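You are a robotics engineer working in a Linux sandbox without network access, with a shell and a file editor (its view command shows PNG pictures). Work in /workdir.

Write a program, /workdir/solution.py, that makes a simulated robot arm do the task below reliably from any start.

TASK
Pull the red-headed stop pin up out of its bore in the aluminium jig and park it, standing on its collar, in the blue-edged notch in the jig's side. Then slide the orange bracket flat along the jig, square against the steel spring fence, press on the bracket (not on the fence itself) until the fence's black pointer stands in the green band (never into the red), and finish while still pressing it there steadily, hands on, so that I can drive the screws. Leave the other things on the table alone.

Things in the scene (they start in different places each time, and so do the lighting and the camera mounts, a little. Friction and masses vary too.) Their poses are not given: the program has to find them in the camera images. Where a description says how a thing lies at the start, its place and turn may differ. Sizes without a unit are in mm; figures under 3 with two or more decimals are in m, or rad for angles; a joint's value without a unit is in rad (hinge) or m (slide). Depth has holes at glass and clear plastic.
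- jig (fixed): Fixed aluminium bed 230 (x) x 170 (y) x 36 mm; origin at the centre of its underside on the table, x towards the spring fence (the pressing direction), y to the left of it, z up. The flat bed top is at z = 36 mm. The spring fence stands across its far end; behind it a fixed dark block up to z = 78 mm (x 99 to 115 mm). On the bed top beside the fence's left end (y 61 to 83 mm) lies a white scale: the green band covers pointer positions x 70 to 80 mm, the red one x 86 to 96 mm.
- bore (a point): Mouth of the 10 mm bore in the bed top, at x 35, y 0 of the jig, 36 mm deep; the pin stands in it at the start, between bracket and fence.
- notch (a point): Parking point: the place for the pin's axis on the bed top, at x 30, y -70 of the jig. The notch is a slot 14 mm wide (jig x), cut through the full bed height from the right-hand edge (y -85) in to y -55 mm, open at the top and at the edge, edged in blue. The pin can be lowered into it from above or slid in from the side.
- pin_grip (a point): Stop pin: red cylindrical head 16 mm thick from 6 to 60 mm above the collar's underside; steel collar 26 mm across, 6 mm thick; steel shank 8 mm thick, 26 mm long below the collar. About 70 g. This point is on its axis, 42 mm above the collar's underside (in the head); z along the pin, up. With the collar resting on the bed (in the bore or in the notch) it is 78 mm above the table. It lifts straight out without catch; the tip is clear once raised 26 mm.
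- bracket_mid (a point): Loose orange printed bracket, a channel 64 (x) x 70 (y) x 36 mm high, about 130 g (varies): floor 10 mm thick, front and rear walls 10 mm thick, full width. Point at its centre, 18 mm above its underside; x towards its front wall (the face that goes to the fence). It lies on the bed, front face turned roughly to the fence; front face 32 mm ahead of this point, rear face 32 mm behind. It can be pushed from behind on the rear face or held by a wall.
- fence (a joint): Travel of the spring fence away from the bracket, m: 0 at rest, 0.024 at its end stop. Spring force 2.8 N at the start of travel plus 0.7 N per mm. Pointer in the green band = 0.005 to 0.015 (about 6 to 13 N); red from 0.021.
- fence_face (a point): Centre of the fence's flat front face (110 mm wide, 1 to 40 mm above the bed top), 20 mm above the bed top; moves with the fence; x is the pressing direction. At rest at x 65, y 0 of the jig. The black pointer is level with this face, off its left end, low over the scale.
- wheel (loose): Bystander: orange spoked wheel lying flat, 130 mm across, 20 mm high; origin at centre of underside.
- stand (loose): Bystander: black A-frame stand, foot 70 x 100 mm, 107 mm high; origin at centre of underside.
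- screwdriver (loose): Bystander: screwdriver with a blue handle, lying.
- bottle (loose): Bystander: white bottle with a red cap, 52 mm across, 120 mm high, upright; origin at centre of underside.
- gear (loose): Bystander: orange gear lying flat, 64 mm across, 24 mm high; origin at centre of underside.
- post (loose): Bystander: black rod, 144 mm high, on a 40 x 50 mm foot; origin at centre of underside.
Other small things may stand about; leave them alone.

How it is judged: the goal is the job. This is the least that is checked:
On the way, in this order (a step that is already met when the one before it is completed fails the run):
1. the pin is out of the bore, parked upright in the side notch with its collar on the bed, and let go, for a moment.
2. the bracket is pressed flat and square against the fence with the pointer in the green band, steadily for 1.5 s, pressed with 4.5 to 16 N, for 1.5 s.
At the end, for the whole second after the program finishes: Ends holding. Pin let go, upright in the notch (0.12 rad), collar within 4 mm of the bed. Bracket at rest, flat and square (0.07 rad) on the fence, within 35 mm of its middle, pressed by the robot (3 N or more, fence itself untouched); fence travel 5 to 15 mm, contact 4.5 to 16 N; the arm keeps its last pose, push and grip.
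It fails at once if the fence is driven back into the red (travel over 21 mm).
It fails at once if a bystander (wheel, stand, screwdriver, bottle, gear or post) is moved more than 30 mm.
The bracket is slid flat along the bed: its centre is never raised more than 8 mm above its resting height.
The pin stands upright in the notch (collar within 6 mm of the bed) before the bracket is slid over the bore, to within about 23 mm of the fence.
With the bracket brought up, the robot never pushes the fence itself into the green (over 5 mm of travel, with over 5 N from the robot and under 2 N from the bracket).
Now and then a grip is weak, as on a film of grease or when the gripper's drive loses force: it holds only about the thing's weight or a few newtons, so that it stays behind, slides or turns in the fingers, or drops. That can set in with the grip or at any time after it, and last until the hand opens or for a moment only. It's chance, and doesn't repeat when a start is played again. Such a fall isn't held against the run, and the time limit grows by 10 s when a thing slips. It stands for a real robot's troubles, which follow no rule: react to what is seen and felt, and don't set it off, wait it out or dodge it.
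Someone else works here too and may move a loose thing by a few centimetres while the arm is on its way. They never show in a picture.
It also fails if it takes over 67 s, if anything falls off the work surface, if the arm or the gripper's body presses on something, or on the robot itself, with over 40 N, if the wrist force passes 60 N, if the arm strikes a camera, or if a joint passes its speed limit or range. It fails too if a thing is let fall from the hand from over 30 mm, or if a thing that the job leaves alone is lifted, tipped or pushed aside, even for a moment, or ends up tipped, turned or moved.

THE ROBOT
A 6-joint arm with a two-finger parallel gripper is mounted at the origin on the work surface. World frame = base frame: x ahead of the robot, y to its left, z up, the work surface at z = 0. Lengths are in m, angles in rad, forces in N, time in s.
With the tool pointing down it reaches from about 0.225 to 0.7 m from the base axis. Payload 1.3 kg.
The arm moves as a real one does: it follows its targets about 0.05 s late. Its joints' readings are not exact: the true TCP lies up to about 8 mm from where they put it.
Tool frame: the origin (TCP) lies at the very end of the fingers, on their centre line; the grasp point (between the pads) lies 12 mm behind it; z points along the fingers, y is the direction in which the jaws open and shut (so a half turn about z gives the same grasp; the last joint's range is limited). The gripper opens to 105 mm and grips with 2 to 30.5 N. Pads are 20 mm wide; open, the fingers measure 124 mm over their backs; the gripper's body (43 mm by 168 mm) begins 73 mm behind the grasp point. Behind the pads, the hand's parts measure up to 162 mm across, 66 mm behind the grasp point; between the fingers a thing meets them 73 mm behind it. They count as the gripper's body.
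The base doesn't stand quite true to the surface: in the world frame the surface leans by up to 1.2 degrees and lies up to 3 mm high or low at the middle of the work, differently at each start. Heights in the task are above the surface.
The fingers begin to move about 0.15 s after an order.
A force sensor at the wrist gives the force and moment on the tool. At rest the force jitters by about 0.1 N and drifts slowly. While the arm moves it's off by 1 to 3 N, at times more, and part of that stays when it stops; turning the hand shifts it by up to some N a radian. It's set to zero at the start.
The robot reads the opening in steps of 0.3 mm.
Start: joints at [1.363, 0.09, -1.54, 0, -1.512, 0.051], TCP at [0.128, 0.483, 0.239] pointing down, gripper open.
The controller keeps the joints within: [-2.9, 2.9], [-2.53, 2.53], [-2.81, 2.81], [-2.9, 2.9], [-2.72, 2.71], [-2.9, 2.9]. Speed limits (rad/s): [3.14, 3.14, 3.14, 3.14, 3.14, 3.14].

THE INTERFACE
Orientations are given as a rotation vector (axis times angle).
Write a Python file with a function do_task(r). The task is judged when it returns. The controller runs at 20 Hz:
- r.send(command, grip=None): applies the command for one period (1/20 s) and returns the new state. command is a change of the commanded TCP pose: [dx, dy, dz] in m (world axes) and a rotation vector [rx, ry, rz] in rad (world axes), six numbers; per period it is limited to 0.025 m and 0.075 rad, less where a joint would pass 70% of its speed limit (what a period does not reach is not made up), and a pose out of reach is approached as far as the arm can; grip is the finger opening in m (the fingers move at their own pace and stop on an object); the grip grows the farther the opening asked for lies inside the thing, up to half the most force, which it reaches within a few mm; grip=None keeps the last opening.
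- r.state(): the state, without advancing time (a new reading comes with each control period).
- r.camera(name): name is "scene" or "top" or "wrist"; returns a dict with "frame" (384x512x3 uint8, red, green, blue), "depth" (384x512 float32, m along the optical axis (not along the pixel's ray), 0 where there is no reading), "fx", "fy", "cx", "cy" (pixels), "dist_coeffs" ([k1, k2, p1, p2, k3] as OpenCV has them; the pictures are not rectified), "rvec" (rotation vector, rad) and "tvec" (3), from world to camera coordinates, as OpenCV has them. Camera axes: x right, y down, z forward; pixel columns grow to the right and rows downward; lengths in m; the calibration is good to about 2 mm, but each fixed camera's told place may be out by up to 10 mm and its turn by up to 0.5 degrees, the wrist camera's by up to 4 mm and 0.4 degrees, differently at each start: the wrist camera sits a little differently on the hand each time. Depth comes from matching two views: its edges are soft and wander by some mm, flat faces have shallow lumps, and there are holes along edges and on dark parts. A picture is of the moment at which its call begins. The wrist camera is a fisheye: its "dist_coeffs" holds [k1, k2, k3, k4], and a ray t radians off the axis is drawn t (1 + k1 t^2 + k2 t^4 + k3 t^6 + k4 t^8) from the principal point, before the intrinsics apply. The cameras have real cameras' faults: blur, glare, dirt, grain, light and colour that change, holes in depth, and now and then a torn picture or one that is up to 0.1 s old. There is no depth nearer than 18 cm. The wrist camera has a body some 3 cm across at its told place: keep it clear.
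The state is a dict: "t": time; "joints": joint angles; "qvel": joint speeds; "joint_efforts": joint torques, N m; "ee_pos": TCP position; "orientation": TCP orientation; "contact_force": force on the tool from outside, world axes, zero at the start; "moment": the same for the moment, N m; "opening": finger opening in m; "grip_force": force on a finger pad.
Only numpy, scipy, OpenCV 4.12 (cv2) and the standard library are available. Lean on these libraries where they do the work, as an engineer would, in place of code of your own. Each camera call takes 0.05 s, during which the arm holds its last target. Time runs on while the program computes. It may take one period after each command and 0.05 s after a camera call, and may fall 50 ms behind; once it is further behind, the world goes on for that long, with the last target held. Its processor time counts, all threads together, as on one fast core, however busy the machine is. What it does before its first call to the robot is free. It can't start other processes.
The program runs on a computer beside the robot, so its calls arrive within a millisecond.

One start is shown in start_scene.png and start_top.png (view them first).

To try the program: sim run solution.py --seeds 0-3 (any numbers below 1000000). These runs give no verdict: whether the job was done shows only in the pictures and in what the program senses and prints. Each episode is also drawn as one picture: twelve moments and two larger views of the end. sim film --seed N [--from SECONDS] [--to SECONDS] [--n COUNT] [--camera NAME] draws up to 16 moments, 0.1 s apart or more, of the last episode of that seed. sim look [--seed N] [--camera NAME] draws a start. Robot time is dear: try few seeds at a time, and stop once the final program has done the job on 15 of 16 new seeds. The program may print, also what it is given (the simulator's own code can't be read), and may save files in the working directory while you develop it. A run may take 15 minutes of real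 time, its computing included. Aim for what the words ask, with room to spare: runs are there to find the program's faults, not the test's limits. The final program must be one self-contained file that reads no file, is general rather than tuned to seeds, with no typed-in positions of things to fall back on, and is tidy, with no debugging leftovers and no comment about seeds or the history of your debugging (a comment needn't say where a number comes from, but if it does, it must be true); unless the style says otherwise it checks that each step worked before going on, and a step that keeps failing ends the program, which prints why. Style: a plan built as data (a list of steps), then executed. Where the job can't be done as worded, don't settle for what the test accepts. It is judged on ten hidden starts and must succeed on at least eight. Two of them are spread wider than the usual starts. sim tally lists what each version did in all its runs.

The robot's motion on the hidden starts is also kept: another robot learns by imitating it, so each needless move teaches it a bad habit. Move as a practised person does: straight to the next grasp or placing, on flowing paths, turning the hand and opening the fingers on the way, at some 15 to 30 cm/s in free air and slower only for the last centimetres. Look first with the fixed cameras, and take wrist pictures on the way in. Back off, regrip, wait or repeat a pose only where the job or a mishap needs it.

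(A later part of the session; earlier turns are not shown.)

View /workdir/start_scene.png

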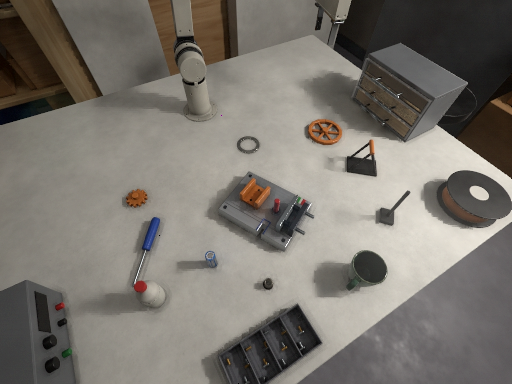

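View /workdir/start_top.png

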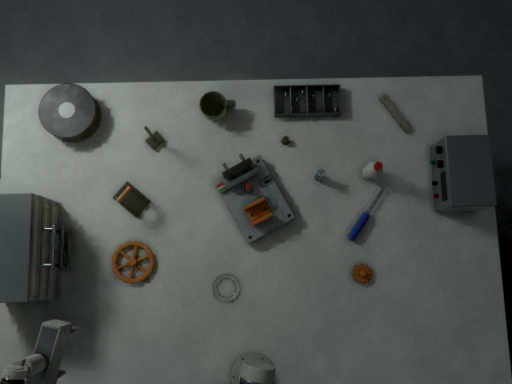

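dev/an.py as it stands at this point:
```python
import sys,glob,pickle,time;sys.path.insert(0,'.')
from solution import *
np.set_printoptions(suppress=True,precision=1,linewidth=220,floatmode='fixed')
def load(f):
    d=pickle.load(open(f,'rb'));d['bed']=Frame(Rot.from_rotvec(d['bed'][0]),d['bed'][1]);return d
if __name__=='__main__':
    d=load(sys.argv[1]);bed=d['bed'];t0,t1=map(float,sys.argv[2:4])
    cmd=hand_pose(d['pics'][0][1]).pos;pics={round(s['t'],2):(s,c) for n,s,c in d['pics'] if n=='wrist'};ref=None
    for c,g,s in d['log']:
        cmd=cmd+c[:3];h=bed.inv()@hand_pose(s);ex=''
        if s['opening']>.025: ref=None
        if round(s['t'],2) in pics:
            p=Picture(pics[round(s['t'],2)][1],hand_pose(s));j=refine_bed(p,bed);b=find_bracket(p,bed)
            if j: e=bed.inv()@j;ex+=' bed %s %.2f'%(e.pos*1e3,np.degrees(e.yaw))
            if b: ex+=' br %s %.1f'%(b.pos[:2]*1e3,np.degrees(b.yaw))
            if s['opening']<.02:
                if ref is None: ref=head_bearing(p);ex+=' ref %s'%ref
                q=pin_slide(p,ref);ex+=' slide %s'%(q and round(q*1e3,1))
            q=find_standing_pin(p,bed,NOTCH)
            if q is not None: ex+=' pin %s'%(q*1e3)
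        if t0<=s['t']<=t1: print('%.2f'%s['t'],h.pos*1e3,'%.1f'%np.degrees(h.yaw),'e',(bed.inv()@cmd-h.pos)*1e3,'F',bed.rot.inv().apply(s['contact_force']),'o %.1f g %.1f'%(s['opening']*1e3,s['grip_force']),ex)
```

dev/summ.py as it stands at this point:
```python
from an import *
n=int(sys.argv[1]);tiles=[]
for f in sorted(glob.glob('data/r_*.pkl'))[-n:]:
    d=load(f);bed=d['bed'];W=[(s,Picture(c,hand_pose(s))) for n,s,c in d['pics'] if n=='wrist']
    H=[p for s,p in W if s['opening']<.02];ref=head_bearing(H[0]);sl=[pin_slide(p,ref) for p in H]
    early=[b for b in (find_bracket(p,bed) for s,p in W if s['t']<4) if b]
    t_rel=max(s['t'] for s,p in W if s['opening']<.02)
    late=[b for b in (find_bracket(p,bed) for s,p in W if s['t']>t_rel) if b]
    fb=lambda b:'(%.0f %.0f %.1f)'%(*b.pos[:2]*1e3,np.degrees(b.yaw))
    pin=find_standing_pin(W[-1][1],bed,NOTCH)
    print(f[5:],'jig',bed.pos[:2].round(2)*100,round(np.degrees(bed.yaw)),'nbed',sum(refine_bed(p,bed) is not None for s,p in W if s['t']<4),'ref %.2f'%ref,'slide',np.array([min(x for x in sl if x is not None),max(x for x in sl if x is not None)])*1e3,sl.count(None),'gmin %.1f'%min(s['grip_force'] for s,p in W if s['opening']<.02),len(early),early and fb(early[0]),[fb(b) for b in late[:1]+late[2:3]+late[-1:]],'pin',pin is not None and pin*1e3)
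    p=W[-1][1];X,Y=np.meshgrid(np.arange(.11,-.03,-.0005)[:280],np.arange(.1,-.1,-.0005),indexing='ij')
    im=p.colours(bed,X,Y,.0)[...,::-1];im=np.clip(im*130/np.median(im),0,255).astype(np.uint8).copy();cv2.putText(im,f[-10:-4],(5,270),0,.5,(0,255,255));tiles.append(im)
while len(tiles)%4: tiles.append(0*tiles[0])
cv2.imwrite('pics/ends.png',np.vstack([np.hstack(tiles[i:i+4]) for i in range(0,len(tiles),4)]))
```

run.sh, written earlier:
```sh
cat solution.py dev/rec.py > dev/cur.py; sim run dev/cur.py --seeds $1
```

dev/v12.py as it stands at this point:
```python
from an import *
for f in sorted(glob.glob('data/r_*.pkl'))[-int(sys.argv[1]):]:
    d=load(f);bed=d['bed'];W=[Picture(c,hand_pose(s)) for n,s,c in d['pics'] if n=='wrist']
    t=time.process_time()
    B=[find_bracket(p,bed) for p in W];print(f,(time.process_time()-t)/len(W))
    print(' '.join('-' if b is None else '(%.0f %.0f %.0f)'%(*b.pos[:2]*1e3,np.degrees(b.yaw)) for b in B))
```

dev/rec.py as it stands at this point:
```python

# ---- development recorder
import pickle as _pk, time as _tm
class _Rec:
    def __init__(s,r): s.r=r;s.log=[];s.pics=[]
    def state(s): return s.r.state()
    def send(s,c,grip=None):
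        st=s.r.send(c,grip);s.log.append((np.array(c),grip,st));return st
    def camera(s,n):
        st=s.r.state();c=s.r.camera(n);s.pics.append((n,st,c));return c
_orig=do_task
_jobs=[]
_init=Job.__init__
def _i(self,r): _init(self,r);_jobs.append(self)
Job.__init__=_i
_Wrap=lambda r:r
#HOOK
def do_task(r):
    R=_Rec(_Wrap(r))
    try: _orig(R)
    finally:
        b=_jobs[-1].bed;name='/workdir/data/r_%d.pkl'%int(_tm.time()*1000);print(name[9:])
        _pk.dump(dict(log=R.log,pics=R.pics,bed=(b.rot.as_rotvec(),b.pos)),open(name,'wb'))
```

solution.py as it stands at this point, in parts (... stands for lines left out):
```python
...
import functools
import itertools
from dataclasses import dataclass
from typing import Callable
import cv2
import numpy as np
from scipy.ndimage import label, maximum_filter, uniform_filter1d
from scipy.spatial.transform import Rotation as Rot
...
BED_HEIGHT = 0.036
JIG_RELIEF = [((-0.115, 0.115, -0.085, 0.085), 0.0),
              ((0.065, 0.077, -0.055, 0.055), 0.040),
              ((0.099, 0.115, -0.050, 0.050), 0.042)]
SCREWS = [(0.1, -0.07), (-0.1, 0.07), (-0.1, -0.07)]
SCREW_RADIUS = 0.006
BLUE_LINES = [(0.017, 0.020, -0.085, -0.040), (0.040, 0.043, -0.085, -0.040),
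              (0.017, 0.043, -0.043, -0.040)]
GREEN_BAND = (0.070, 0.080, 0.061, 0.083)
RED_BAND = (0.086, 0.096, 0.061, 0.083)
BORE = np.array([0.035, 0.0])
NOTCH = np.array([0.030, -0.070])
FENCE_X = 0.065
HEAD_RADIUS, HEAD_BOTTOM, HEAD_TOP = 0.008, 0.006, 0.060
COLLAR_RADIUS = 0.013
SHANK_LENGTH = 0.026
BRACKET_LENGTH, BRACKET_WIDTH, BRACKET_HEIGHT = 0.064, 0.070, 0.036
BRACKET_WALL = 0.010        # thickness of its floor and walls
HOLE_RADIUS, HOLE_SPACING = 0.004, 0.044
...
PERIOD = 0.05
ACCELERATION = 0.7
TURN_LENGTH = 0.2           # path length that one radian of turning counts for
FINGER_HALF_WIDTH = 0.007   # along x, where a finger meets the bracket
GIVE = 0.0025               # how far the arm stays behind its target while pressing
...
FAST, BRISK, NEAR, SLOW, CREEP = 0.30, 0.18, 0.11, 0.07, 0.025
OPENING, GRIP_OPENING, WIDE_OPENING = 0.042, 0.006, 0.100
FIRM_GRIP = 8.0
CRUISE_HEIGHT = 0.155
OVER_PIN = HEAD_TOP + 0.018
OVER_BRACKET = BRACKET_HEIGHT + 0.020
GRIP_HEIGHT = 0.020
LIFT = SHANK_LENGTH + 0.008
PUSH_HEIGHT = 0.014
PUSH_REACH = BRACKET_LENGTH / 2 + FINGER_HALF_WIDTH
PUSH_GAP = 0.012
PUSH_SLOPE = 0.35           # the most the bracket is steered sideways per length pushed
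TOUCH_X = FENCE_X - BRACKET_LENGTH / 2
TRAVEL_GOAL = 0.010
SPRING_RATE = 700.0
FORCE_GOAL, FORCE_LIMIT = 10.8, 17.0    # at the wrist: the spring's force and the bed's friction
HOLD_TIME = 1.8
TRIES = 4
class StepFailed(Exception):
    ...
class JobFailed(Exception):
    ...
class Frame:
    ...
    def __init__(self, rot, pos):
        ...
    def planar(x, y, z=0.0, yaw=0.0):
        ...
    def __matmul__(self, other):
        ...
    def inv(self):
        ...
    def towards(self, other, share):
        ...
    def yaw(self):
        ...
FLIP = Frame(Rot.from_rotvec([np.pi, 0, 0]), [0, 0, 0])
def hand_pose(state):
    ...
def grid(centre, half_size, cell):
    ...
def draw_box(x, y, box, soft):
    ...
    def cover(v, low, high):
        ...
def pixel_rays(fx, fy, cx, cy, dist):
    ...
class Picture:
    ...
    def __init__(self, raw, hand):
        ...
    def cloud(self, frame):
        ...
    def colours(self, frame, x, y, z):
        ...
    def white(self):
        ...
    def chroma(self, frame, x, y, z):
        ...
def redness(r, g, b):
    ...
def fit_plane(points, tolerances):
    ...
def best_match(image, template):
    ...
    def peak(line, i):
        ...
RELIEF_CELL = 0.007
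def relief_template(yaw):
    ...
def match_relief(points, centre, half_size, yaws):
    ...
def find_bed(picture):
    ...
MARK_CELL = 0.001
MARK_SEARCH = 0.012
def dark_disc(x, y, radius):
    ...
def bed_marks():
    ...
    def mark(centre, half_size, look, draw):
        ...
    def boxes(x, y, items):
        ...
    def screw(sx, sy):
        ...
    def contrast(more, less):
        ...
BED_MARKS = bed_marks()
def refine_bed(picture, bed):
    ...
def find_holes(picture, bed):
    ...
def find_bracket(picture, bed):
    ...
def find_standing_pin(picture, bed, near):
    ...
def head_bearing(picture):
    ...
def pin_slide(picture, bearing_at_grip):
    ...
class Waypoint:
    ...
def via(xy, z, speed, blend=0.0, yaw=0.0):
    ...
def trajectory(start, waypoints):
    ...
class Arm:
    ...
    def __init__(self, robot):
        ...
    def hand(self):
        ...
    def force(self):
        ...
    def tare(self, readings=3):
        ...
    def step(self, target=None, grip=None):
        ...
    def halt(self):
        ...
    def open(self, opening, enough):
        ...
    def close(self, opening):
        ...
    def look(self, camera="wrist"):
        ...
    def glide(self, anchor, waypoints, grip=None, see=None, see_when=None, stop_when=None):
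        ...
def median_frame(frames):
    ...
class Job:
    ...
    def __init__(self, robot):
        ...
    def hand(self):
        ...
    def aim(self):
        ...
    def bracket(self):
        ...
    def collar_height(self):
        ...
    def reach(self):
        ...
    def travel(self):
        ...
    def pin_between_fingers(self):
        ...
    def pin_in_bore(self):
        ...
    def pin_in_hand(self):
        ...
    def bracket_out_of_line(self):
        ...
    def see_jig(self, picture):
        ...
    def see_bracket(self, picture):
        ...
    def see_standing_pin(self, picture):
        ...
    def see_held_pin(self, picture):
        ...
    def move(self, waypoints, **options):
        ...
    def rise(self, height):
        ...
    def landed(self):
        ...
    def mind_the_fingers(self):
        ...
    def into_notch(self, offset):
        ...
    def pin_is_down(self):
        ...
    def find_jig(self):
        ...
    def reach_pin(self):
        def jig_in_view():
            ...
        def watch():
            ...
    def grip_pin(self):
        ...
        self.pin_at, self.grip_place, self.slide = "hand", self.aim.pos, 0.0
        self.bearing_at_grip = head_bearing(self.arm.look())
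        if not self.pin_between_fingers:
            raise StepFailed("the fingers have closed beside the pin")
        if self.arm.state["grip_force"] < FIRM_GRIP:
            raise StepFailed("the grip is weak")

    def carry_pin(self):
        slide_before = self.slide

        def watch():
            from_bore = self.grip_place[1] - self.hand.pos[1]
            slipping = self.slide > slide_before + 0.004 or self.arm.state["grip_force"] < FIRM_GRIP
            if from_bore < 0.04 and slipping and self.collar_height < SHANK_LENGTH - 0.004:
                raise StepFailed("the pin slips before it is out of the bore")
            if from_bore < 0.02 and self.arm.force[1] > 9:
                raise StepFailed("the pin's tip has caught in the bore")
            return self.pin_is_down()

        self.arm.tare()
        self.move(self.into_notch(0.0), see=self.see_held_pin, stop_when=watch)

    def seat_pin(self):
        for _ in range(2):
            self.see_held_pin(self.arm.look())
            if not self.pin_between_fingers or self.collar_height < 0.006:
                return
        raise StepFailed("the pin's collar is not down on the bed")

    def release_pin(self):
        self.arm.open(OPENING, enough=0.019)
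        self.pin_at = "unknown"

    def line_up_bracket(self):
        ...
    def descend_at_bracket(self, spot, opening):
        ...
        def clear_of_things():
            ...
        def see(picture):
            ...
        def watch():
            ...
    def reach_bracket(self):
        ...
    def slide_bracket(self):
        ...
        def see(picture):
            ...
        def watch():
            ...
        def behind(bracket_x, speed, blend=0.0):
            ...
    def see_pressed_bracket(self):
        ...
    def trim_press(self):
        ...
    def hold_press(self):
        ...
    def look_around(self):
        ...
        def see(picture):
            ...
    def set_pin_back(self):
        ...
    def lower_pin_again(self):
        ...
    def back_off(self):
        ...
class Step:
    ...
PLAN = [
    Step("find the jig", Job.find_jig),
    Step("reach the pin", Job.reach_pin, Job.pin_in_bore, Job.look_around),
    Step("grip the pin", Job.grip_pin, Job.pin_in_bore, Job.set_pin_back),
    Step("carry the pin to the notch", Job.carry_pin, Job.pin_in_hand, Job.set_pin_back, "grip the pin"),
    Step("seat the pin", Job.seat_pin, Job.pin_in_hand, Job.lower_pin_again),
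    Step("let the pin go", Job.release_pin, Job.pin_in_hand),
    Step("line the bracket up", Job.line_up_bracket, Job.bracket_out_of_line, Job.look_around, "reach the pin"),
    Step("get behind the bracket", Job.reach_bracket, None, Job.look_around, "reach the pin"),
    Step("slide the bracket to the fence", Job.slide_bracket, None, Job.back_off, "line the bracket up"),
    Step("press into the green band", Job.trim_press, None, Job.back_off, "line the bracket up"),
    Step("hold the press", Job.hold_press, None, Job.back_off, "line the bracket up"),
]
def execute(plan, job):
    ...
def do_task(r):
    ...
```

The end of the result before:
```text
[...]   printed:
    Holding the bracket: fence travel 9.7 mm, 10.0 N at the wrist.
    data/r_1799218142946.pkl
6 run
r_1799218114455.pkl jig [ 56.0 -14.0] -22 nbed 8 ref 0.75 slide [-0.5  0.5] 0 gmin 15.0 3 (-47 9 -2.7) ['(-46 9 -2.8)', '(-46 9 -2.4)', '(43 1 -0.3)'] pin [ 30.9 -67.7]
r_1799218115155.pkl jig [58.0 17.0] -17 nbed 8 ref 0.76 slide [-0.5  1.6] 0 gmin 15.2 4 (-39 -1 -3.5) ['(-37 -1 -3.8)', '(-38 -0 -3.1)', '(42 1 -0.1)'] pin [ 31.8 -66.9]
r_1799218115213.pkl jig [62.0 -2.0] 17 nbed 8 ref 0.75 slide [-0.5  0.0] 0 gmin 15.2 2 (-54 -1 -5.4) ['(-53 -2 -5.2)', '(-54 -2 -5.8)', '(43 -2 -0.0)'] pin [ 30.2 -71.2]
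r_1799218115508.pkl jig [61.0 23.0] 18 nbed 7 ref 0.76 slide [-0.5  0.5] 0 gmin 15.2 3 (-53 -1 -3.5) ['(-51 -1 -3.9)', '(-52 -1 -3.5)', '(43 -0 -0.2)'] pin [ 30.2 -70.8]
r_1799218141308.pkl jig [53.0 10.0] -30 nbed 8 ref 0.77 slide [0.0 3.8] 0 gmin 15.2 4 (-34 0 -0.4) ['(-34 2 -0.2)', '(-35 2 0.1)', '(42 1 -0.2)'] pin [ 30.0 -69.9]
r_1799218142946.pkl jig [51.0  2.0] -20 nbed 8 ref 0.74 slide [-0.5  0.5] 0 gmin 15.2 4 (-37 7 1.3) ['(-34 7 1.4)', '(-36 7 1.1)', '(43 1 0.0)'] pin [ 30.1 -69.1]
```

```bash
cd /workdir; python dev/an.py data/r_1799218141308.pkl 3.7 6.3 | cut -c1-170; cat > dev/gaps.py <<'E'
from an import *
for f in sorted(glob.glob('data/r_*.pkl'))[-int(sys.argv[1]):]:
    d=load(f);T=sorted([s['t'] for _,_,s in d['log']]+[s['t']+.05 for _,s,_ in d['pics']]);T=np.array(T)
    print(f,[(round(T[i],2),round(T[i+1]-T[i],2)) for i in np.where(np.diff(T)>.06)[0]])
E
python dev/gaps.py 6 | sed 's/np.float64//g'; sim tally
```

```text
3.70 [34.5 -0.4 21.4] -0.1 e [ 0.5  0.4 -0.8] F [-2.9  1.5 -0.1] o 42.0 g 0.0 
3.75 [34.5 -0.4 19.8] -0.1 e [0.5 0.4 0.3] F [-2.2  1.5 -0.5] o 42.0 g 0.0 
3.80 [34.7 -0.3 19.5] -0.0 e [0.3 0.3 0.5] F [-1.8  1.4 -0.3] o 42.0 g 0.0 
3.85 [34.7 -0.2 19.6] -0.0 e [0.3 0.2 0.4] F [-1.6  1.6  0.2] o 42.0 g 0.0 
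3.90 [34.8 -0.2 19.6] -0.0 e [0.2 0.2 0.4] F [-1.8  1.5  0.1] o 42.0 g 0.0 
3.95 [34.7 -0.2 19.6] -0.0 e [0.3 0.2 0.4] F [-2.0  1.5  0.2] o 42.0 g 0.0 
4.00 [34.7 -0.2 19.6] -0.0 e [0.3 0.2 0.4] F [-1.7  1.4  0.3] o 36.9 g 0.0 
4.05 [34.7 -0.2 19.6] -0.0 e [0.3 0.2 0.4] F [-1.9  1.5  0.4] o 27.9 g 0.0 
4.10 [34.8 -0.2 19.6] -0.0 e [0.3 0.2 0.4] F [-2.1  3.0 -0.3] o 17.2 g 0.1 
4.15 [34.9 -0.0 19.6] -0.0 e [0.1 0.2 0.4] F [-1.8  3.1 -0.1] o 15.5 g 15.2 
4.20 [34.9  0.0 19.6] -0.0 e [0.1 0.5 0.4] F [-2.0  3.3 -0.4] o 15.5 g 15.2  ref 0.7722301749892285 slide 0.0
4.30 [34.9  0.0 19.6] -0.0 e [0.1 0.5 0.7] F [-2.0  3.2 -0.3] o 15.5 g 15.2 
4.35 [34.9 -0.0 19.6] -0.0 e [0.1 0.5 1.8] F [-1.7  3.4 -0.4] o 15.5 g 15.2 
4.40 [34.5 -0.2 19.8] -0.0 e [0.5 0.6 5.5] F [-1.3  6.3 -1.7] o 15.5 g 15.3  slide 0.5
4.50 [34.4 -0.2 23.0] -0.0 e [0.6 0.7 7.5] F [-0.8  6.7 -2.8] o 15.5 g 15.3 
4.55 [34.4 -0.3 27.1] -0.0 e [0.6 0.8 8.7] F [-1.3  6.7 -2.4] o 15.5 g 15.3  slide 0.5
4.65 [34.6 -0.3 34.6] -0.0 e [0.4 0.8 6.4] F [-1.9  5.2 -2.2] o 15.5 g 15.3 
4.70 [34.5 -0.5 38.4] -0.0 e [0.5 0.9 7.8] F [-1.2  6.1 -2.7] o 15.5 g 15.3  bed [ 0.3  0.2 -0.1] -0.13 slide 3.2
4.80 [34.6 -0.7 46.3] -0.0 e [0.4 0.2 4.6] F [-2.0  1.6 -0.6] o 15.5 g 15.2 
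4.85 [33.9 -1.7 49.5] 0.0 e [ 0.7 -2.4  4.0] F [-2.3  1.5 -1.2] o 15.5 g 15.2  bed [ 0.3  0.2 -0.1] -0.11 slide 3.2
4.95 [35.6 -4.0 56.0] 0.1 e [-1.4 -7.4 -2.0] F [-1.0  2.9 -0.5] o 15.5 g 15.2 
5.00 [ 34.9 -10.4  56.2] 0.2 e [ -1.6 -12.1  -2.2] F [-1.0  1.4 -0.3] o 15.5 g 15.2  bed [ 0.9  0.0 -0.1] -0.12 slide 3.2
5.10 [ 33.4 -24.9  55.3] 0.1 e [ -1.0 -10.8  -1.3] F [-2.5  3.2 -0.0] o 15.5 g 15.2 
5.15 [ 32.8 -35.1  55.1] 0.2 e [ -1.3 -13.5  -1.1] F [-2.6  2.7  0.3] o 15.5 g 15.2  slide 2.7
5.25 [ 31.4 -51.6  55.0] 0.0 e [-0.7 -7.5 -1.0] F [-1.6  2.6 -0.1] o 15.5 g 15.2 
5.30 [ 31.3 -58.7  55.0] 0.1 e [-1.0 -7.0 -2.2] F [-2.3  0.8 -0.1] o 15.5 g 15.2  slide 2.7
5.40 [ 30.8 -66.9  53.5] -0.0 e [-0.8 -1.9 -4.4] F [-1.8  1.7  0.7] o 15.5 g 15.2 
5.45 [ 31.3 -68.1  50.8] -0.0 e [-1.3 -1.4 -7.1] F [-1.9  1.0 -0.5] o 15.5 g 15.2  slide 3.2
5.55 [ 30.9 -69.1  46.1] 0.0 e [-0.9 -0.4 -7.6] F [-2.4  1.6  0.4] o 15.5 g 15.2 
5.60 [ 31.7 -68.5  42.6] 0.0 e [-1.7 -1.0 -9.3] F [-1.9  1.0  0.4] o 15.5 g 15.2  slide 3.8
5.70 [ 30.4 -69.2  34.1] 0.0 e [-0.4 -0.3 -6.1] F [-2.1  0.0 -0.3] o 15.5 g 15.2 
5.75 [ 30.8 -68.9  30.1] 0.0 e [-0.8 -0.7 -6.5] F [-1.8  0.5 -0.0] o 15.5 g 15.2  slide 3.8 pin [ 25.7 -67.8]
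5.85 [ 29.7 -69.6  23.1] 0.0 e [ 0.3  0.1 -2.2] F [-1.9  0.5 -0.5] o 15.5 g 15.2 
5.90 [ 30.0 -69.4  21.4] 0.0 e [ 0.0 -0.2 -2.0] F [-1.7  1.2 -0.3] o 15.5 g 15.2  slide 3.2 pin [ 30.0 -70.0]
6.00 [ 29.8 -69.5  19.5] 0.0 e [ 0.2 -0.1 -0.5] F [-2.4  1.1  0.7] o 15.5 g 15.2  slide 3.2 pin [ 30.9 -70.4]
6.10 [ 30.0 -69.3  19.5] 0.0 e [-0.0 -0.2 -0.5] F [-2.2  1.0  0.7] o 15.5 g 15.2 
6.15 [ 30.0 -69.3  19.5] 0.0 e [-0.0 -0.2 -0.5] F [-2.2  1.2  0.7] o 15.5 g 15.2 
6.20 [ 30.0 -69.3  19.5] 0.0 e [-0.0 -0.2 -0.5] F [-2.2  1.0  0.7] o 15.5 g 15.2 
6.25 [ 30.1 -69.3  19.5] 0.0 e [-0.0 -0.2 -0.5] F [-1.9  1.3  0.3] o 20.6 g 0.0 
6.30 [ 30.1 -69.3  19.5] 0.0 e [-0.1 -0.2 -0.2] F [-1.9  1.3  0.3] o 29.6 g 0.0 
data/r_1799218114455.pkl []
data/r_1799218115155.pkl []
data/r_1799218115213.pkl []
data/r_1799218115508.pkl []
data/r_1799218141308.pkl []
data/r_1799218142946.pkl [((0.05), (0.1))]
version 1, dev/grab.py: 10 runs, on seeds 0-9; peak wrist force 0 N, highest fall 0 mm, largest shift of a thing to be left alone 0 mm
version 2, dev/probe.py: 3 runs, on seeds 0-2; peak wrist force 2 N, highest fall 0 mm, largest shift of a thing to be left alone 0 mm
version 3, dev/cur.py: 3 runs, on seeds 0-2; peak wrist force 10 N, highest fall 0 mm, largest shift of a thing to be left alone 0 mm
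version 4, dev/cur.py: 4 runs, on seeds 3-6; peak wrist force 14 N, highest fall 0 mm, largest shift of a thing to be left alone 0 mm
version 5, dev/cur.py: 6 runs, on seeds 7-12; peak wrist force 13 N, highest fall 0 mm, largest shift of a thing to be left alone 0 mm
The program as it stands hasn't run.
```

```bash
cd /workdir; python - <<'E'
s=open('solution.py').read()
def cut(a,b,new):
    global s
    i=s.index(a);j=s.index(b,i);s=s[:i]+new+s[j:]
cut("    def carry_pin","    def seat_pin",'''    def carry_pin(self):
        """Pull the pin out, giving way to its side load in the bore, and lower it into the notch."""
        slide_before, give = self.slide, 0.0

        def watch():
            nonlocal give
            from_bore = self.grip_place[1] + give - self.aim.pos[1]
            side = self.arm.force[1]
            slipping = self.slide > slide_before + 0.005 or self.arm.state["grip_force"] < FIRM_GRIP
            if from_bore < 0.05 and slipping and self.collar_height < SHANK_LENGTH - 0.004:
                raise StepFailed("the pin slips before it is out of the bore")
            if from_bore < 0.002 and abs(side) > 2.5:
                give += np.clip(0.0001 * side, -0.0005, 0.0005)
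            if 0.004 < from_bore < 0.03 and side > 9:
                raise StepFailed("the pin's tip has caught in the bore")
            return self.pin_is_down()

        self.arm.glide(lambda: self.bed @ Frame.planar(0, give), self.into_notch(0.0),
                       see=self.see_held_pin, stop_when=watch)

''')
open('solution.py','w').write(s)
E
cat > dev/hook_slip.py <<'E'
class _Slip:
    # emulated weak grip: the fingers are asked for an opening that barely holds the pin
    def __init__(s,r): s.r=r;s.g=None;s.phase=0;s.t0=0
    def fake(s,st):
        if s.phase==1 and FAKE: st=dict(st,grip_force=15.)
        return st
    def state(s): return s.fake(s.r.state())
    def camera(s,n): return s.r.camera(n)
    def send(s,c,grip=None):
        if grip is not None: s.g=grip
        j=_jobs[-1];t=s.r.state()['t']
        if s.phase==0 and j.pin_at=='hand':
            d=j.aim.pos-j.grip_place
            if TRIG: s.phase=1;s.t0=t;print('fault on',round(t,2))
        if s.phase==1 and (s.g>.02 or t>s.t0+DUR): s.phase=2;print('fault off',round(t,2))
        return s.fake(s.r.send(c,WEAK if s.phase==1 else s.g))
_Wrap=_Slip
E
cat > dev/fault.sh <<'E'
# seed trig weak dur fake
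sed "s/TRIG/$2/;s/WEAK/$3/;s/DUR/$4/;s/FAKE/$5/" dev/hook_slip.py > /tmp/h$1.py
(cat solution.py; sed "/^#HOOK/r /tmp/h$1.py" dev/rec.py) > dev/f$1.py; sim run dev/f$1.py --seeds $1 | grep -v '^1 run'
E
sh dev/fault.sh 20 'True' 0.0162 99 True; sh dev/fault.sh 21 'd[2]>.022' 0.0162 99 True; sh dev/fault.sh 22 'd[1]<-.003' 0.0162 99 True;sh dev/fault.sh 23 'd[2]>.015' 0.0162 0.1 True; python dev/summ.py 4
```

```text
seed 20: ran (14.72 s, 0.07 s of it while the program computed)
  peaks (forces smoothed over 0.04 s; joint_speed as a share of its limit): {'wrist_N': 14.39, 'joint_speed': 0.32}
  printed:
    fault on 4.05
    4.4 s, carry the pin to the notch: the pin slips before it is out of the bore; trying again.
    fault off 4.5
    Holding the bracket: fence travel 9.7 mm, 10.0 N at the wrist.
    data/r_1799218211997.pkl
seed 20 drawn, picture: /workdir/pics/film_27_20.png
seed 21: stopped at 11.45 s: the program stopped with an error, or used up its computing time (11.45 s)
  peaks (forces smoothed over 0.04 s; joint_speed as a share of its limit): {'wrist_N': 5.28, 'joint_speed': 0.23}
  printed:
    Traceback (most recent call last):
      File "/workdir/dev/f21.py", line 956, in do_task
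        _pk.dump(dict(log=R.log,pics=R.pics,bed=(b.rot.as_rotvec(),b.pos)),open(name,'wb'))
        ~~~~~~~~^^^^^^^^^^^^^^^^^^^^^^^^^^^^^^^^^^^^^^^^^^^^^^^^^^^^^^^^^^^^^^^^^^^^^^^^^^^
    OSError: [Errno 27] File too large
    fault on 4.8
    5.6 s, seat the pin: the pin's collar is not down on the bed; trying again.
    6.8 s, seat the pin: the pin's collar is not down on the bed; trying again.
    fault off 7.9
    10.1 s, get behind the bracket: the pin is not standing in the notch; trying again.
    Giving up: the pin stands neither in the bore nor in the notch.
    data/r_1799218238414.pkl
seed 21 drawn, picture: /workdir/pics/film_28_21.png
seed 22: ran (13.65 s, 0.1 s of it while the program computed)
  peaks (forces smoothed over 0.04 s; joint_speed as a share of its limit): {'wrist_N': 12.55, 'joint_speed': 0.47}
  printed:
    fault on 5.0
    fault off 6.15
    Holding the bracket: fence travel 9.6 mm, 10.2 N at the wrist.
    data/r_1799218264117.pkl
seed 22 drawn, picture: /workdir/pics/film_29_22.png
seed 23: stopped at 14.25 s: the program stopped with an error, or used up its computing time (14.25 s)
  peaks (forces smoothed over 0.04 s; joint_speed as a share of its limit): {'wrist_N': 12.48, 'joint_speed': 0.29}
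  printed:
    Traceback (most recent call last):
      File "/workdir/dev/f23.py", line 956, in do_task
        _pk.dump(dict(log=R.log,pics=R.pics,bed=(b.rot.as_rotvec(),b.pos)),open(name,'wb'))
        ~~~~~~~~^^^^^^^^^^^^^^^^^^^^^^^^^^^^^^^^^^^^^^^^^^^^^^^^^^^^^^^^^^^^^^^^^^^^^^^^^^^
    OSError: [Errno 27] File too large
    fault on 4.4
    fault off 4.55
    4.8 s, carry the pin to the notch: the pin slips before it is out of the bore; trying again.
    Holding the bracket: fence travel 9.3 mm, 9.4 N at the wrist.
    data/r_1799218298028.pkl
seed 23 drawn, picture: /workdir/pics/film_30_23.png
r_1799218211997.pkl jig [49.0  7.0] 1 nbed 8 ref 0.75 slide [-1.1 14.5] 0 gmin 15.0 3 (-41 -1 -3.3) ['(-40 -1 -3.4)', '(-40 -1 -3.3)', '(43 -0 -0.1)'] pin [ 30.4 -70.2]
Traceback (most recent call last):
  File "/workdir/dev/summ.py", line 4, in <module>
    d=load(f);bed=d['bed'];W=[(s,Picture(c,hand_pose(s))) for n,s,c in d['pics'] if n=='wrist']
  File "/workdir/dev/an.py", line 5, in load
    d=pickle.load(open(f,'rb'));d['bed']=Frame(Rot.from_rotvec(d['bed'][0]),d['bed'][1]);return d
_pickle.UnpicklingError: pickle data was truncated
```

```bash
cd /workdir; wc -l solution.py; rm data/r_1799218238414.pkl data/r_1799218298028.pkl; sed -i "s/s.pics.append((n,st,c))/s.pics.append((n,st,dict(c,depth=c['depth'].astype(np.float16) if st['t']<4.5 else None)))/" dev/rec.py; sed -i "s/;return d$/\n    for _,_,c in d['pics']: c['depth']=np.zeros((384,512),np.float32) if c['depth'] is None else c['depth'].astype(np.float32)\n    return d/" dev/an.py; sim film --seed 21 --from 4.7 --to 8.5 --n 16 --camera wrist; python dev/an.py data/r_1799218264117.pkl 4.8 6.5 | cut -c1-150
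```

```text
916 solution.py
picture: /workdir/pics/part_0_21.png
4.80 [33.6 -0.0 39.2] -0.0 e [ 1.4 -0.0  7.1] F [ 0.6  2.5 -1.0] o 15.5 g 15.3  bed [-0.3  0.0  0.1] -0.04 slide 0.5
4.90 [34.7 -0.1 47.3] -0.0 e [ 0.2 -0.9  3.7] F [ 0.4  2.0 -1.1] o 15.5 g 15.2 
4.95 [34.4 -0.3 50.4] 0.1 e [ 0.3 -4.2  3.1] F [-0.1  2.5 -0.8] o 15.5 g 15.3  bed [-0.2  0.1  0.1] -0.06 slide 0.5
5.05 [35.0 -4.1 54.6] 0.2 e [-0.9 -7.8 -0.6] F [ 0.5  2.9 -0.5] o 15.5 g 15.0 
5.10 [ 34.4 -10.1  54.8] 0.3 e [ -1.1 -12.8  -0.8] F [ 0.1  2.5 -1.0] o 15.5 g 15.0  bed [ 0.1 -0.0  0.1] -0.16 slide 0.5
5.20 [ 33.3 -25.3  55.6] 0.1 e [ -0.9 -10.9  -1.6] F [-0.7  3.4 -1.3] o 16.1 g 15.0 
5.25 [ 32.8 -35.5  56.8] 0.2 e [ -1.3 -13.6  -2.8] F [ 0.4  2.7 -0.2] o 16.1 g 15.0  slide 11.4
5.35 [ 32.1 -52.9  58.8] -0.1 e [-1.4 -6.7 -4.8] F [0.4 2.4 0.2] o 16.1 g 15.0 
5.40 [ 31.8 -59.9  58.6] 0.0 e [-1.6 -6.2 -5.8] F [0.4 1.3 1.5] o 16.1 g 15.0  slide 15.4
5.50 [ 30.5 -68.5  55.4] -0.1 e [-0.5 -0.7 -6.4] F [-0.2  1.9  0.9] o 16.1 g 15.0 
5.55 [ 31.5 -70.2  52.8] -0.1 e [-1.5  0.2 -9.0] F [0.6 1.4 0.8] o 16.1 g 15.0  slide 40.7 pin [ 33.0 -70.1]
5.65 [ 31.8 -70.8  45.9] -0.0 e [-1.8  0.8 -7.4] F [0.1 1.4 0.9] o 16.1 g 15.0 
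5.70 [ 32.2 -70.9  41.7] -0.0 e [-2.2  0.9 -8.5] F [0.1 1.1 1.0] o 16.1 g 15.0  slide 24.8 pin [ 32.4 -70.9]
5.80 [ 30.6 -70.6  33.0] -0.0 e [-0.6  0.6 -5.0] F [-0.3  1.3  0.4] o 16.1 g 15.0 
5.85 [ 30.9 -70.6  29.2] -0.0 e [-0.9  0.6 -5.7] F [0.2 1.0 0.6] o 16.1 g 15.0  slide 14.0 pin [ 32.3 -70.4]
5.95 [ 29.7 -70.4  22.7] -0.0 e [ 0.3  0.4 -1.7] F [0.2 1.7 0.2] o 16.1 g 15.0 
6.00 [ 30.0 -70.4  21.1] -0.0 e [-0.0  0.4 -1.7] F [-0.5  1.7  0.2] o 16.1 g 15.0  slide 6.6 pin [ 32.6 -70.9]
6.10 [ 29.9 -70.4  19.4] -0.0 e [ 0.1  0.4 -0.4] F [-0.6  1.3  0.2] o 16.1 g 15.0  slide 4.9 pin [ 32.8 -71.0]
6.20 [ 30.1 -70.4  19.3] -0.0 e [-0.1  0.4 -0.3] F [-0.1  1.4  0.3] o 16.1 g 0.0 
6.25 [ 30.1 -70.4  19.3] -0.0 e [-0.1  0.4 -0.3] F [-0.1  1.6  0.2] o 16.1 g 0.0 
6.30 [ 30.1 -70.4  19.3] -0.0 e [-0.1  0.4 -0.3] F [-0.2  1.5  0.4] o 16.1 g 0.0 
6.35 [ 30.1 -70.4  19.3] -0.0 e [-0.1  0.4 -0.3] F [-0.1  1.5  0.5] o 21.2 g 0.0 
6.40 [ 30.1 -70.4  19.3] -0.0 e [-0.1  0.4 -0.0] F [-0.1  1.5  0.3] o 30.2 g 0.0 
6.45 [ 30.1 -70.4  19.3] -0.0 e [-0.1  0.4  1.1] F [-0.1  1.4  0.5] o 37.8 g 0.0 
6.50 [ 29.7 -70.3  19.4] -0.0 e [0.3 0.3 3.6] F [-0.0  1.7  0.4] o 40.6 g 0.0
```

View /workdir/pics/part_0_21.png

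View /workdir/pics/film_28_21.png

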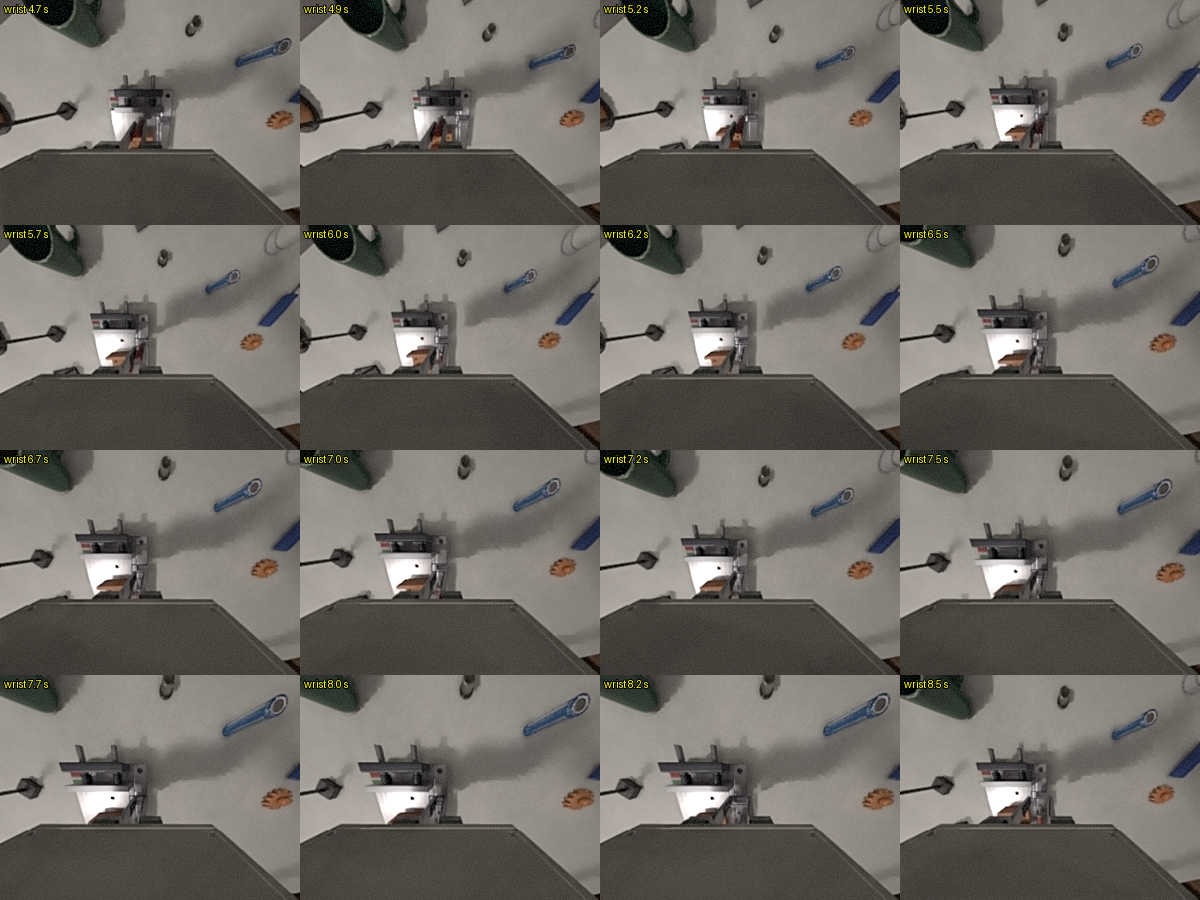

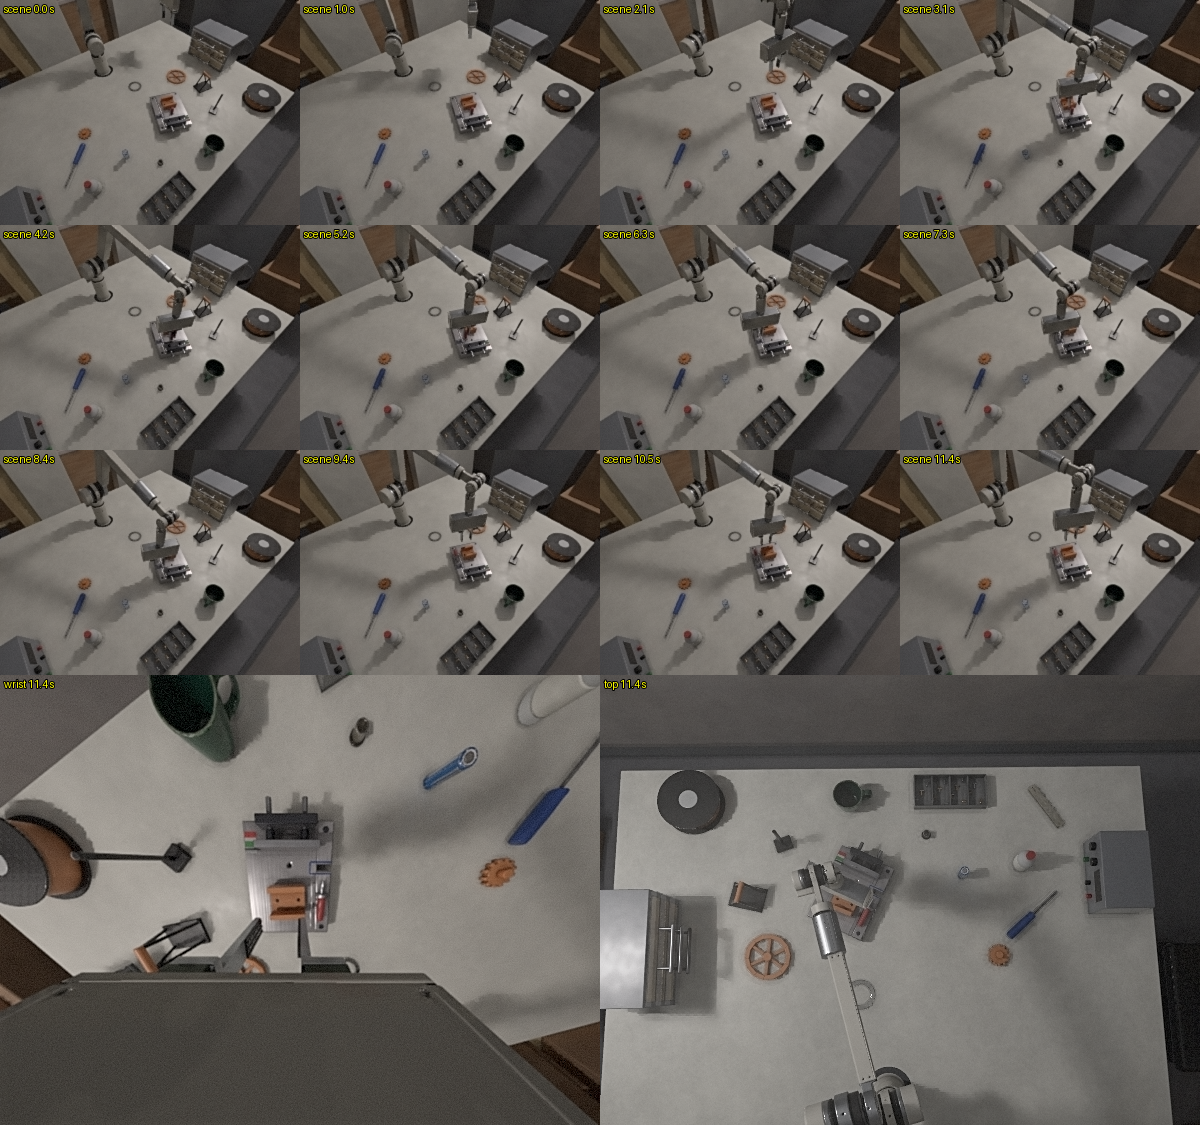

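```bash
cd /workdir; sh dev/run.sh 30-41 | grep -vE 'drawn|printed'; python dev/summ.py 12; sim tally | tail -3
```

```text
seed 30: ran (13.83 s, 0.08 s of it while the program computed)
  peaks (forces smoothed over 0.04 s; joint_speed as a share of its limit): {'wrist_N': 13.34, 'joint_speed': 0.38}
    5.8 s, get behind the bracket: the bracket hasn't been seen; trying again.
    Holding the bracket: fence travel 9.6 mm, 10.2 N at the wrist.
    data/r_1799218356126.pkl
seed 31: ran (13.56 s, 0.06 s of it while the program computed)
  peaks (forces smoothed over 0.04 s; joint_speed as a share of its limit): {'wrist_N': 14.27, 'joint_speed': 0.4}
    Holding the bracket: fence travel 9.5 mm, 10.5 N at the wrist.
    data/r_1799218350928.pkl
seed 32: ran (13.15 s)
  peaks (forces smoothed over 0.04 s; joint_speed as a share of its limit): {'wrist_N': 13.14, 'joint_speed': 0.31}
    Holding the bracket: fence travel 9.4 mm, 9.6 N at the wrist.
    data/r_1799218351935.pkl
seed 33: ran (13.6 s)
  peaks (forces smoothed over 0.04 s; joint_speed as a share of its limit): {'wrist_N': 13.07, 'joint_speed': 0.31}
    Holding the bracket: fence travel 9.5 mm, 10.1 N at the wrist.
    data/r_1799218351266.pkl
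seed 34: ran (15.4 s)
  peaks (forces smoothed over 0.04 s; joint_speed as a share of its limit): {'wrist_N': 14.01, 'joint_speed': 0.39}
    4.2 s, carry the pin to the notch: the pin slips before it is out of the bore; trying again.
    5.3 s, carry the pin to the notch: the pin slips before it is out of the bore; trying again.
    Holding the bracket: fence travel 9.5 mm, 9.7 N at the wrist.
    data/r_1799218383272.pkl
seed 35: ran (15.75 s)
  peaks (forces smoothed over 0.04 s; joint_speed as a share of its limit): {'wrist_N': 11.75, 'joint_speed': 0.59}
    5.1 s, carry the pin to the notch: the pin slips before it is out of the bore; trying again.
    Holding the bracket: fence travel 9.2 mm, 8.9 N at the wrist.
    data/r_1799218386403.pkl
seed 36: ran (13.72 s, 0.07 s of it while the program computed)
  peaks (forces smoothed over 0.04 s; joint_speed as a share of its limit): {'wrist_N': 15.49, 'joint_speed': 0.39}
    Holding the bracket: fence travel 9.5 mm, 10.7 N at the wrist.
    data/r_1799218380952.pkl
seed 37: ran (13.7 s)
  peaks (forces smoothed over 0.04 s; joint_speed as a share of its limit): {'wrist_N': 12.88, 'joint_speed': 0.52}
    Holding the bracket: fence travel 9.6 mm, 9.9 N at the wrist.
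    data/r_1799218385648.pkl
seed 38: ran (14.43 s, 0.08 s of it while the program computed)
  peaks (forces smoothed over 0.04 s; joint_speed as a share of its limit): {'wrist_N': 13.11, 'joint_speed': 0.35}
    6.5 s, get behind the bracket: the bracket hasn't been seen; trying again.
    Holding the bracket: fence travel 9.7 mm, 9.0 N at the wrist.
    data/r_1799218413801.pkl
seed 39: ran (13.49 s, 0.09 s of it while the program computed)
  peaks (forces smoothed over 0.04 s; joint_speed as a share of its limit): {'wrist_N': 12.84, 'joint_speed': 0.35}
    Holding the bracket: fence travel 9.5 mm, 9.6 N at the wrist.
    data/r_1799218413809.pkl
seed 40: ran (13.7 s)
  peaks (forces smoothed over 0.04 s; joint_speed as a share of its limit): {'wrist_N': 12.55, 'joint_speed': 0.33}
    Holding the bracket: fence travel 9.6 mm, 9.7 N at the wrist.
    data/r_1799218415898.pkl
seed 41: ran (13.0 s)
  peaks (forces smoothed over 0.04 s; joint_speed as a share of its limit): {'wrist_N': 13.59, 'joint_speed': 0.43}
    Holding the bracket: fence travel 10.0 mm, 10.0 N at the wrist.
    data/r_1799218417542.pkl
12 run
r_1799218350928.pkl jig [ 53.0 -12.0] -2 nbed 8 ref 0.76 slide [-0.0  1.6] 0 gmin 15.0 3 (-35 -3 6.7) ['(-33 -4 5.5)', '(-34 -5 6.5)', '(43 -1 -0.2)'] pin [ 30.1 -71.6]
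r_1799218351266.pkl jig [62.0  8.0] -16 nbed 8 ref 0.77 slide [-0.5  1.6] 0 gmin 15.2 3 (-51 1 -6.4) ['(-50 -0 -6.9)', '(-51 -1 -6.4)', '(42 1 -0.1)'] pin [ 30.3 -69.1]
r_1799218351935.pkl jig [60.0 11.0] -12 nbed 8 ref 0.75 slide [-0.5  1.1] 0 gmin 15.2 4 (-39 -1 0.2) ['(-36 -2 -0.3)', '(-38 -1 0.4)', '(42 0 -0.1)'] pin [ 31.8 -66.6]
r_1799218356126.pkl jig [58.0 23.0] 21 nbed 8 ref 0.76 slide [0.0 1.1] 0 gmin 15.2 0 [] ['(-50 9 5.7)', '(-51 9 5.9)', '(43 0 0.2)'] pin [ 30.1 -69.7]
r_1799218380952.pkl jig [ 48.0 -10.0] -6 nbed 8 ref 0.75 slide [-1.6  0.5] 0 gmin 15.2 3 (-50 -6 -1.2) ['(-49 -8 -1.2)', '(-50 -8 -1.4)', '(42 -0 -0.1)'] pin [ 30.1 -71.1]
r_1799218383272.pkl jig [51.0  4.0] 10 nbed 8 ref 0.76 slide [-0.0  1.6] 0 gmin 1.7 3 (-44 9 2.3) ['(-43 9 2.0)', '(-44 9 2.3)', '(43 1 -0.1)'] pin [ 31.8 -67.8]
r_1799218385648.pkl jig [65.0 -3.0] 13 nbed 8 ref 0.77 slide [0.0 2.1] 0 gmin 15.2 3 (-51 -8 2.6) ['(-50 -8 2.1)', '(-51 -9 2.7)', '(43 -1 -0.1)'] pin [ 30.9 -66.9]
r_1799218386403.pkl jig [64.0 -8.0] 28 nbed 7 ref 0.75 slide [0.0 6.2] 0 gmin 5.7 5 (-37 9 -4.1) ['(-37 7 -4.2)', '(-38 8 -4.5)', '(42 -0 0.1)'] pin [ 31.9 -71.4]
r_1799218413801.pkl jig [58.0 -9.0] 8 nbed 5 ref 0.75 slide [-0.5  0.5] 0 gmin 15.2 2 (-46 -0 -4.3) ['(-44 -1 -4.7)', '(-45 -1 -5.2)', '(43 1 0.5)'] pin [ 30.6 -69.9]
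r_1799218413809.pkl jig [61.0  2.0] -12 nbed 8 ref 0.77 slide [-0.0  3.8] 0 gmin 15.2 3 (-35 4 1.9) ['(-34 3 1.8)', '(-35 3 2.1)', '(42 -0 -0.2)'] pin [ 31.6 -69.6]
r_1799218415898.pkl jig [59.0 -3.0] -28 nbed 8 ref 0.77 slide [-0.5  8.4] 0 gmin 15.1 3 (-44 4 -6.0) ['(-43 5 -6.2)', '(-42 5 -5.6)', '(43 1 -0.1)'] pin [ 31.5 -70.1]
r_1799218417542.pkl jig [54.0 15.0] 21 nbed 8 ref 0.75 slide [-1.1  0.5] 0 gmin 15.2 3 (-49 3 4.9) ['(-47 2 4.7)', '(-47 2 4.9)', '(43 -0 -0.1)'] pin [ 30.9 -69.1]
version 9, dev/f23.py: 1 runs, on seeds 23; peak wrist force 12 N, highest fall 1 mm, largest shift of a thing to be left alone 0 mm
version 10, dev/cur.py: 12 runs, on seeds 30-41; peak wrist force 16 N, highest fall 0 mm, largest shift of a thing to be left alone 0 mm
The program as it stands hasn't run.
```

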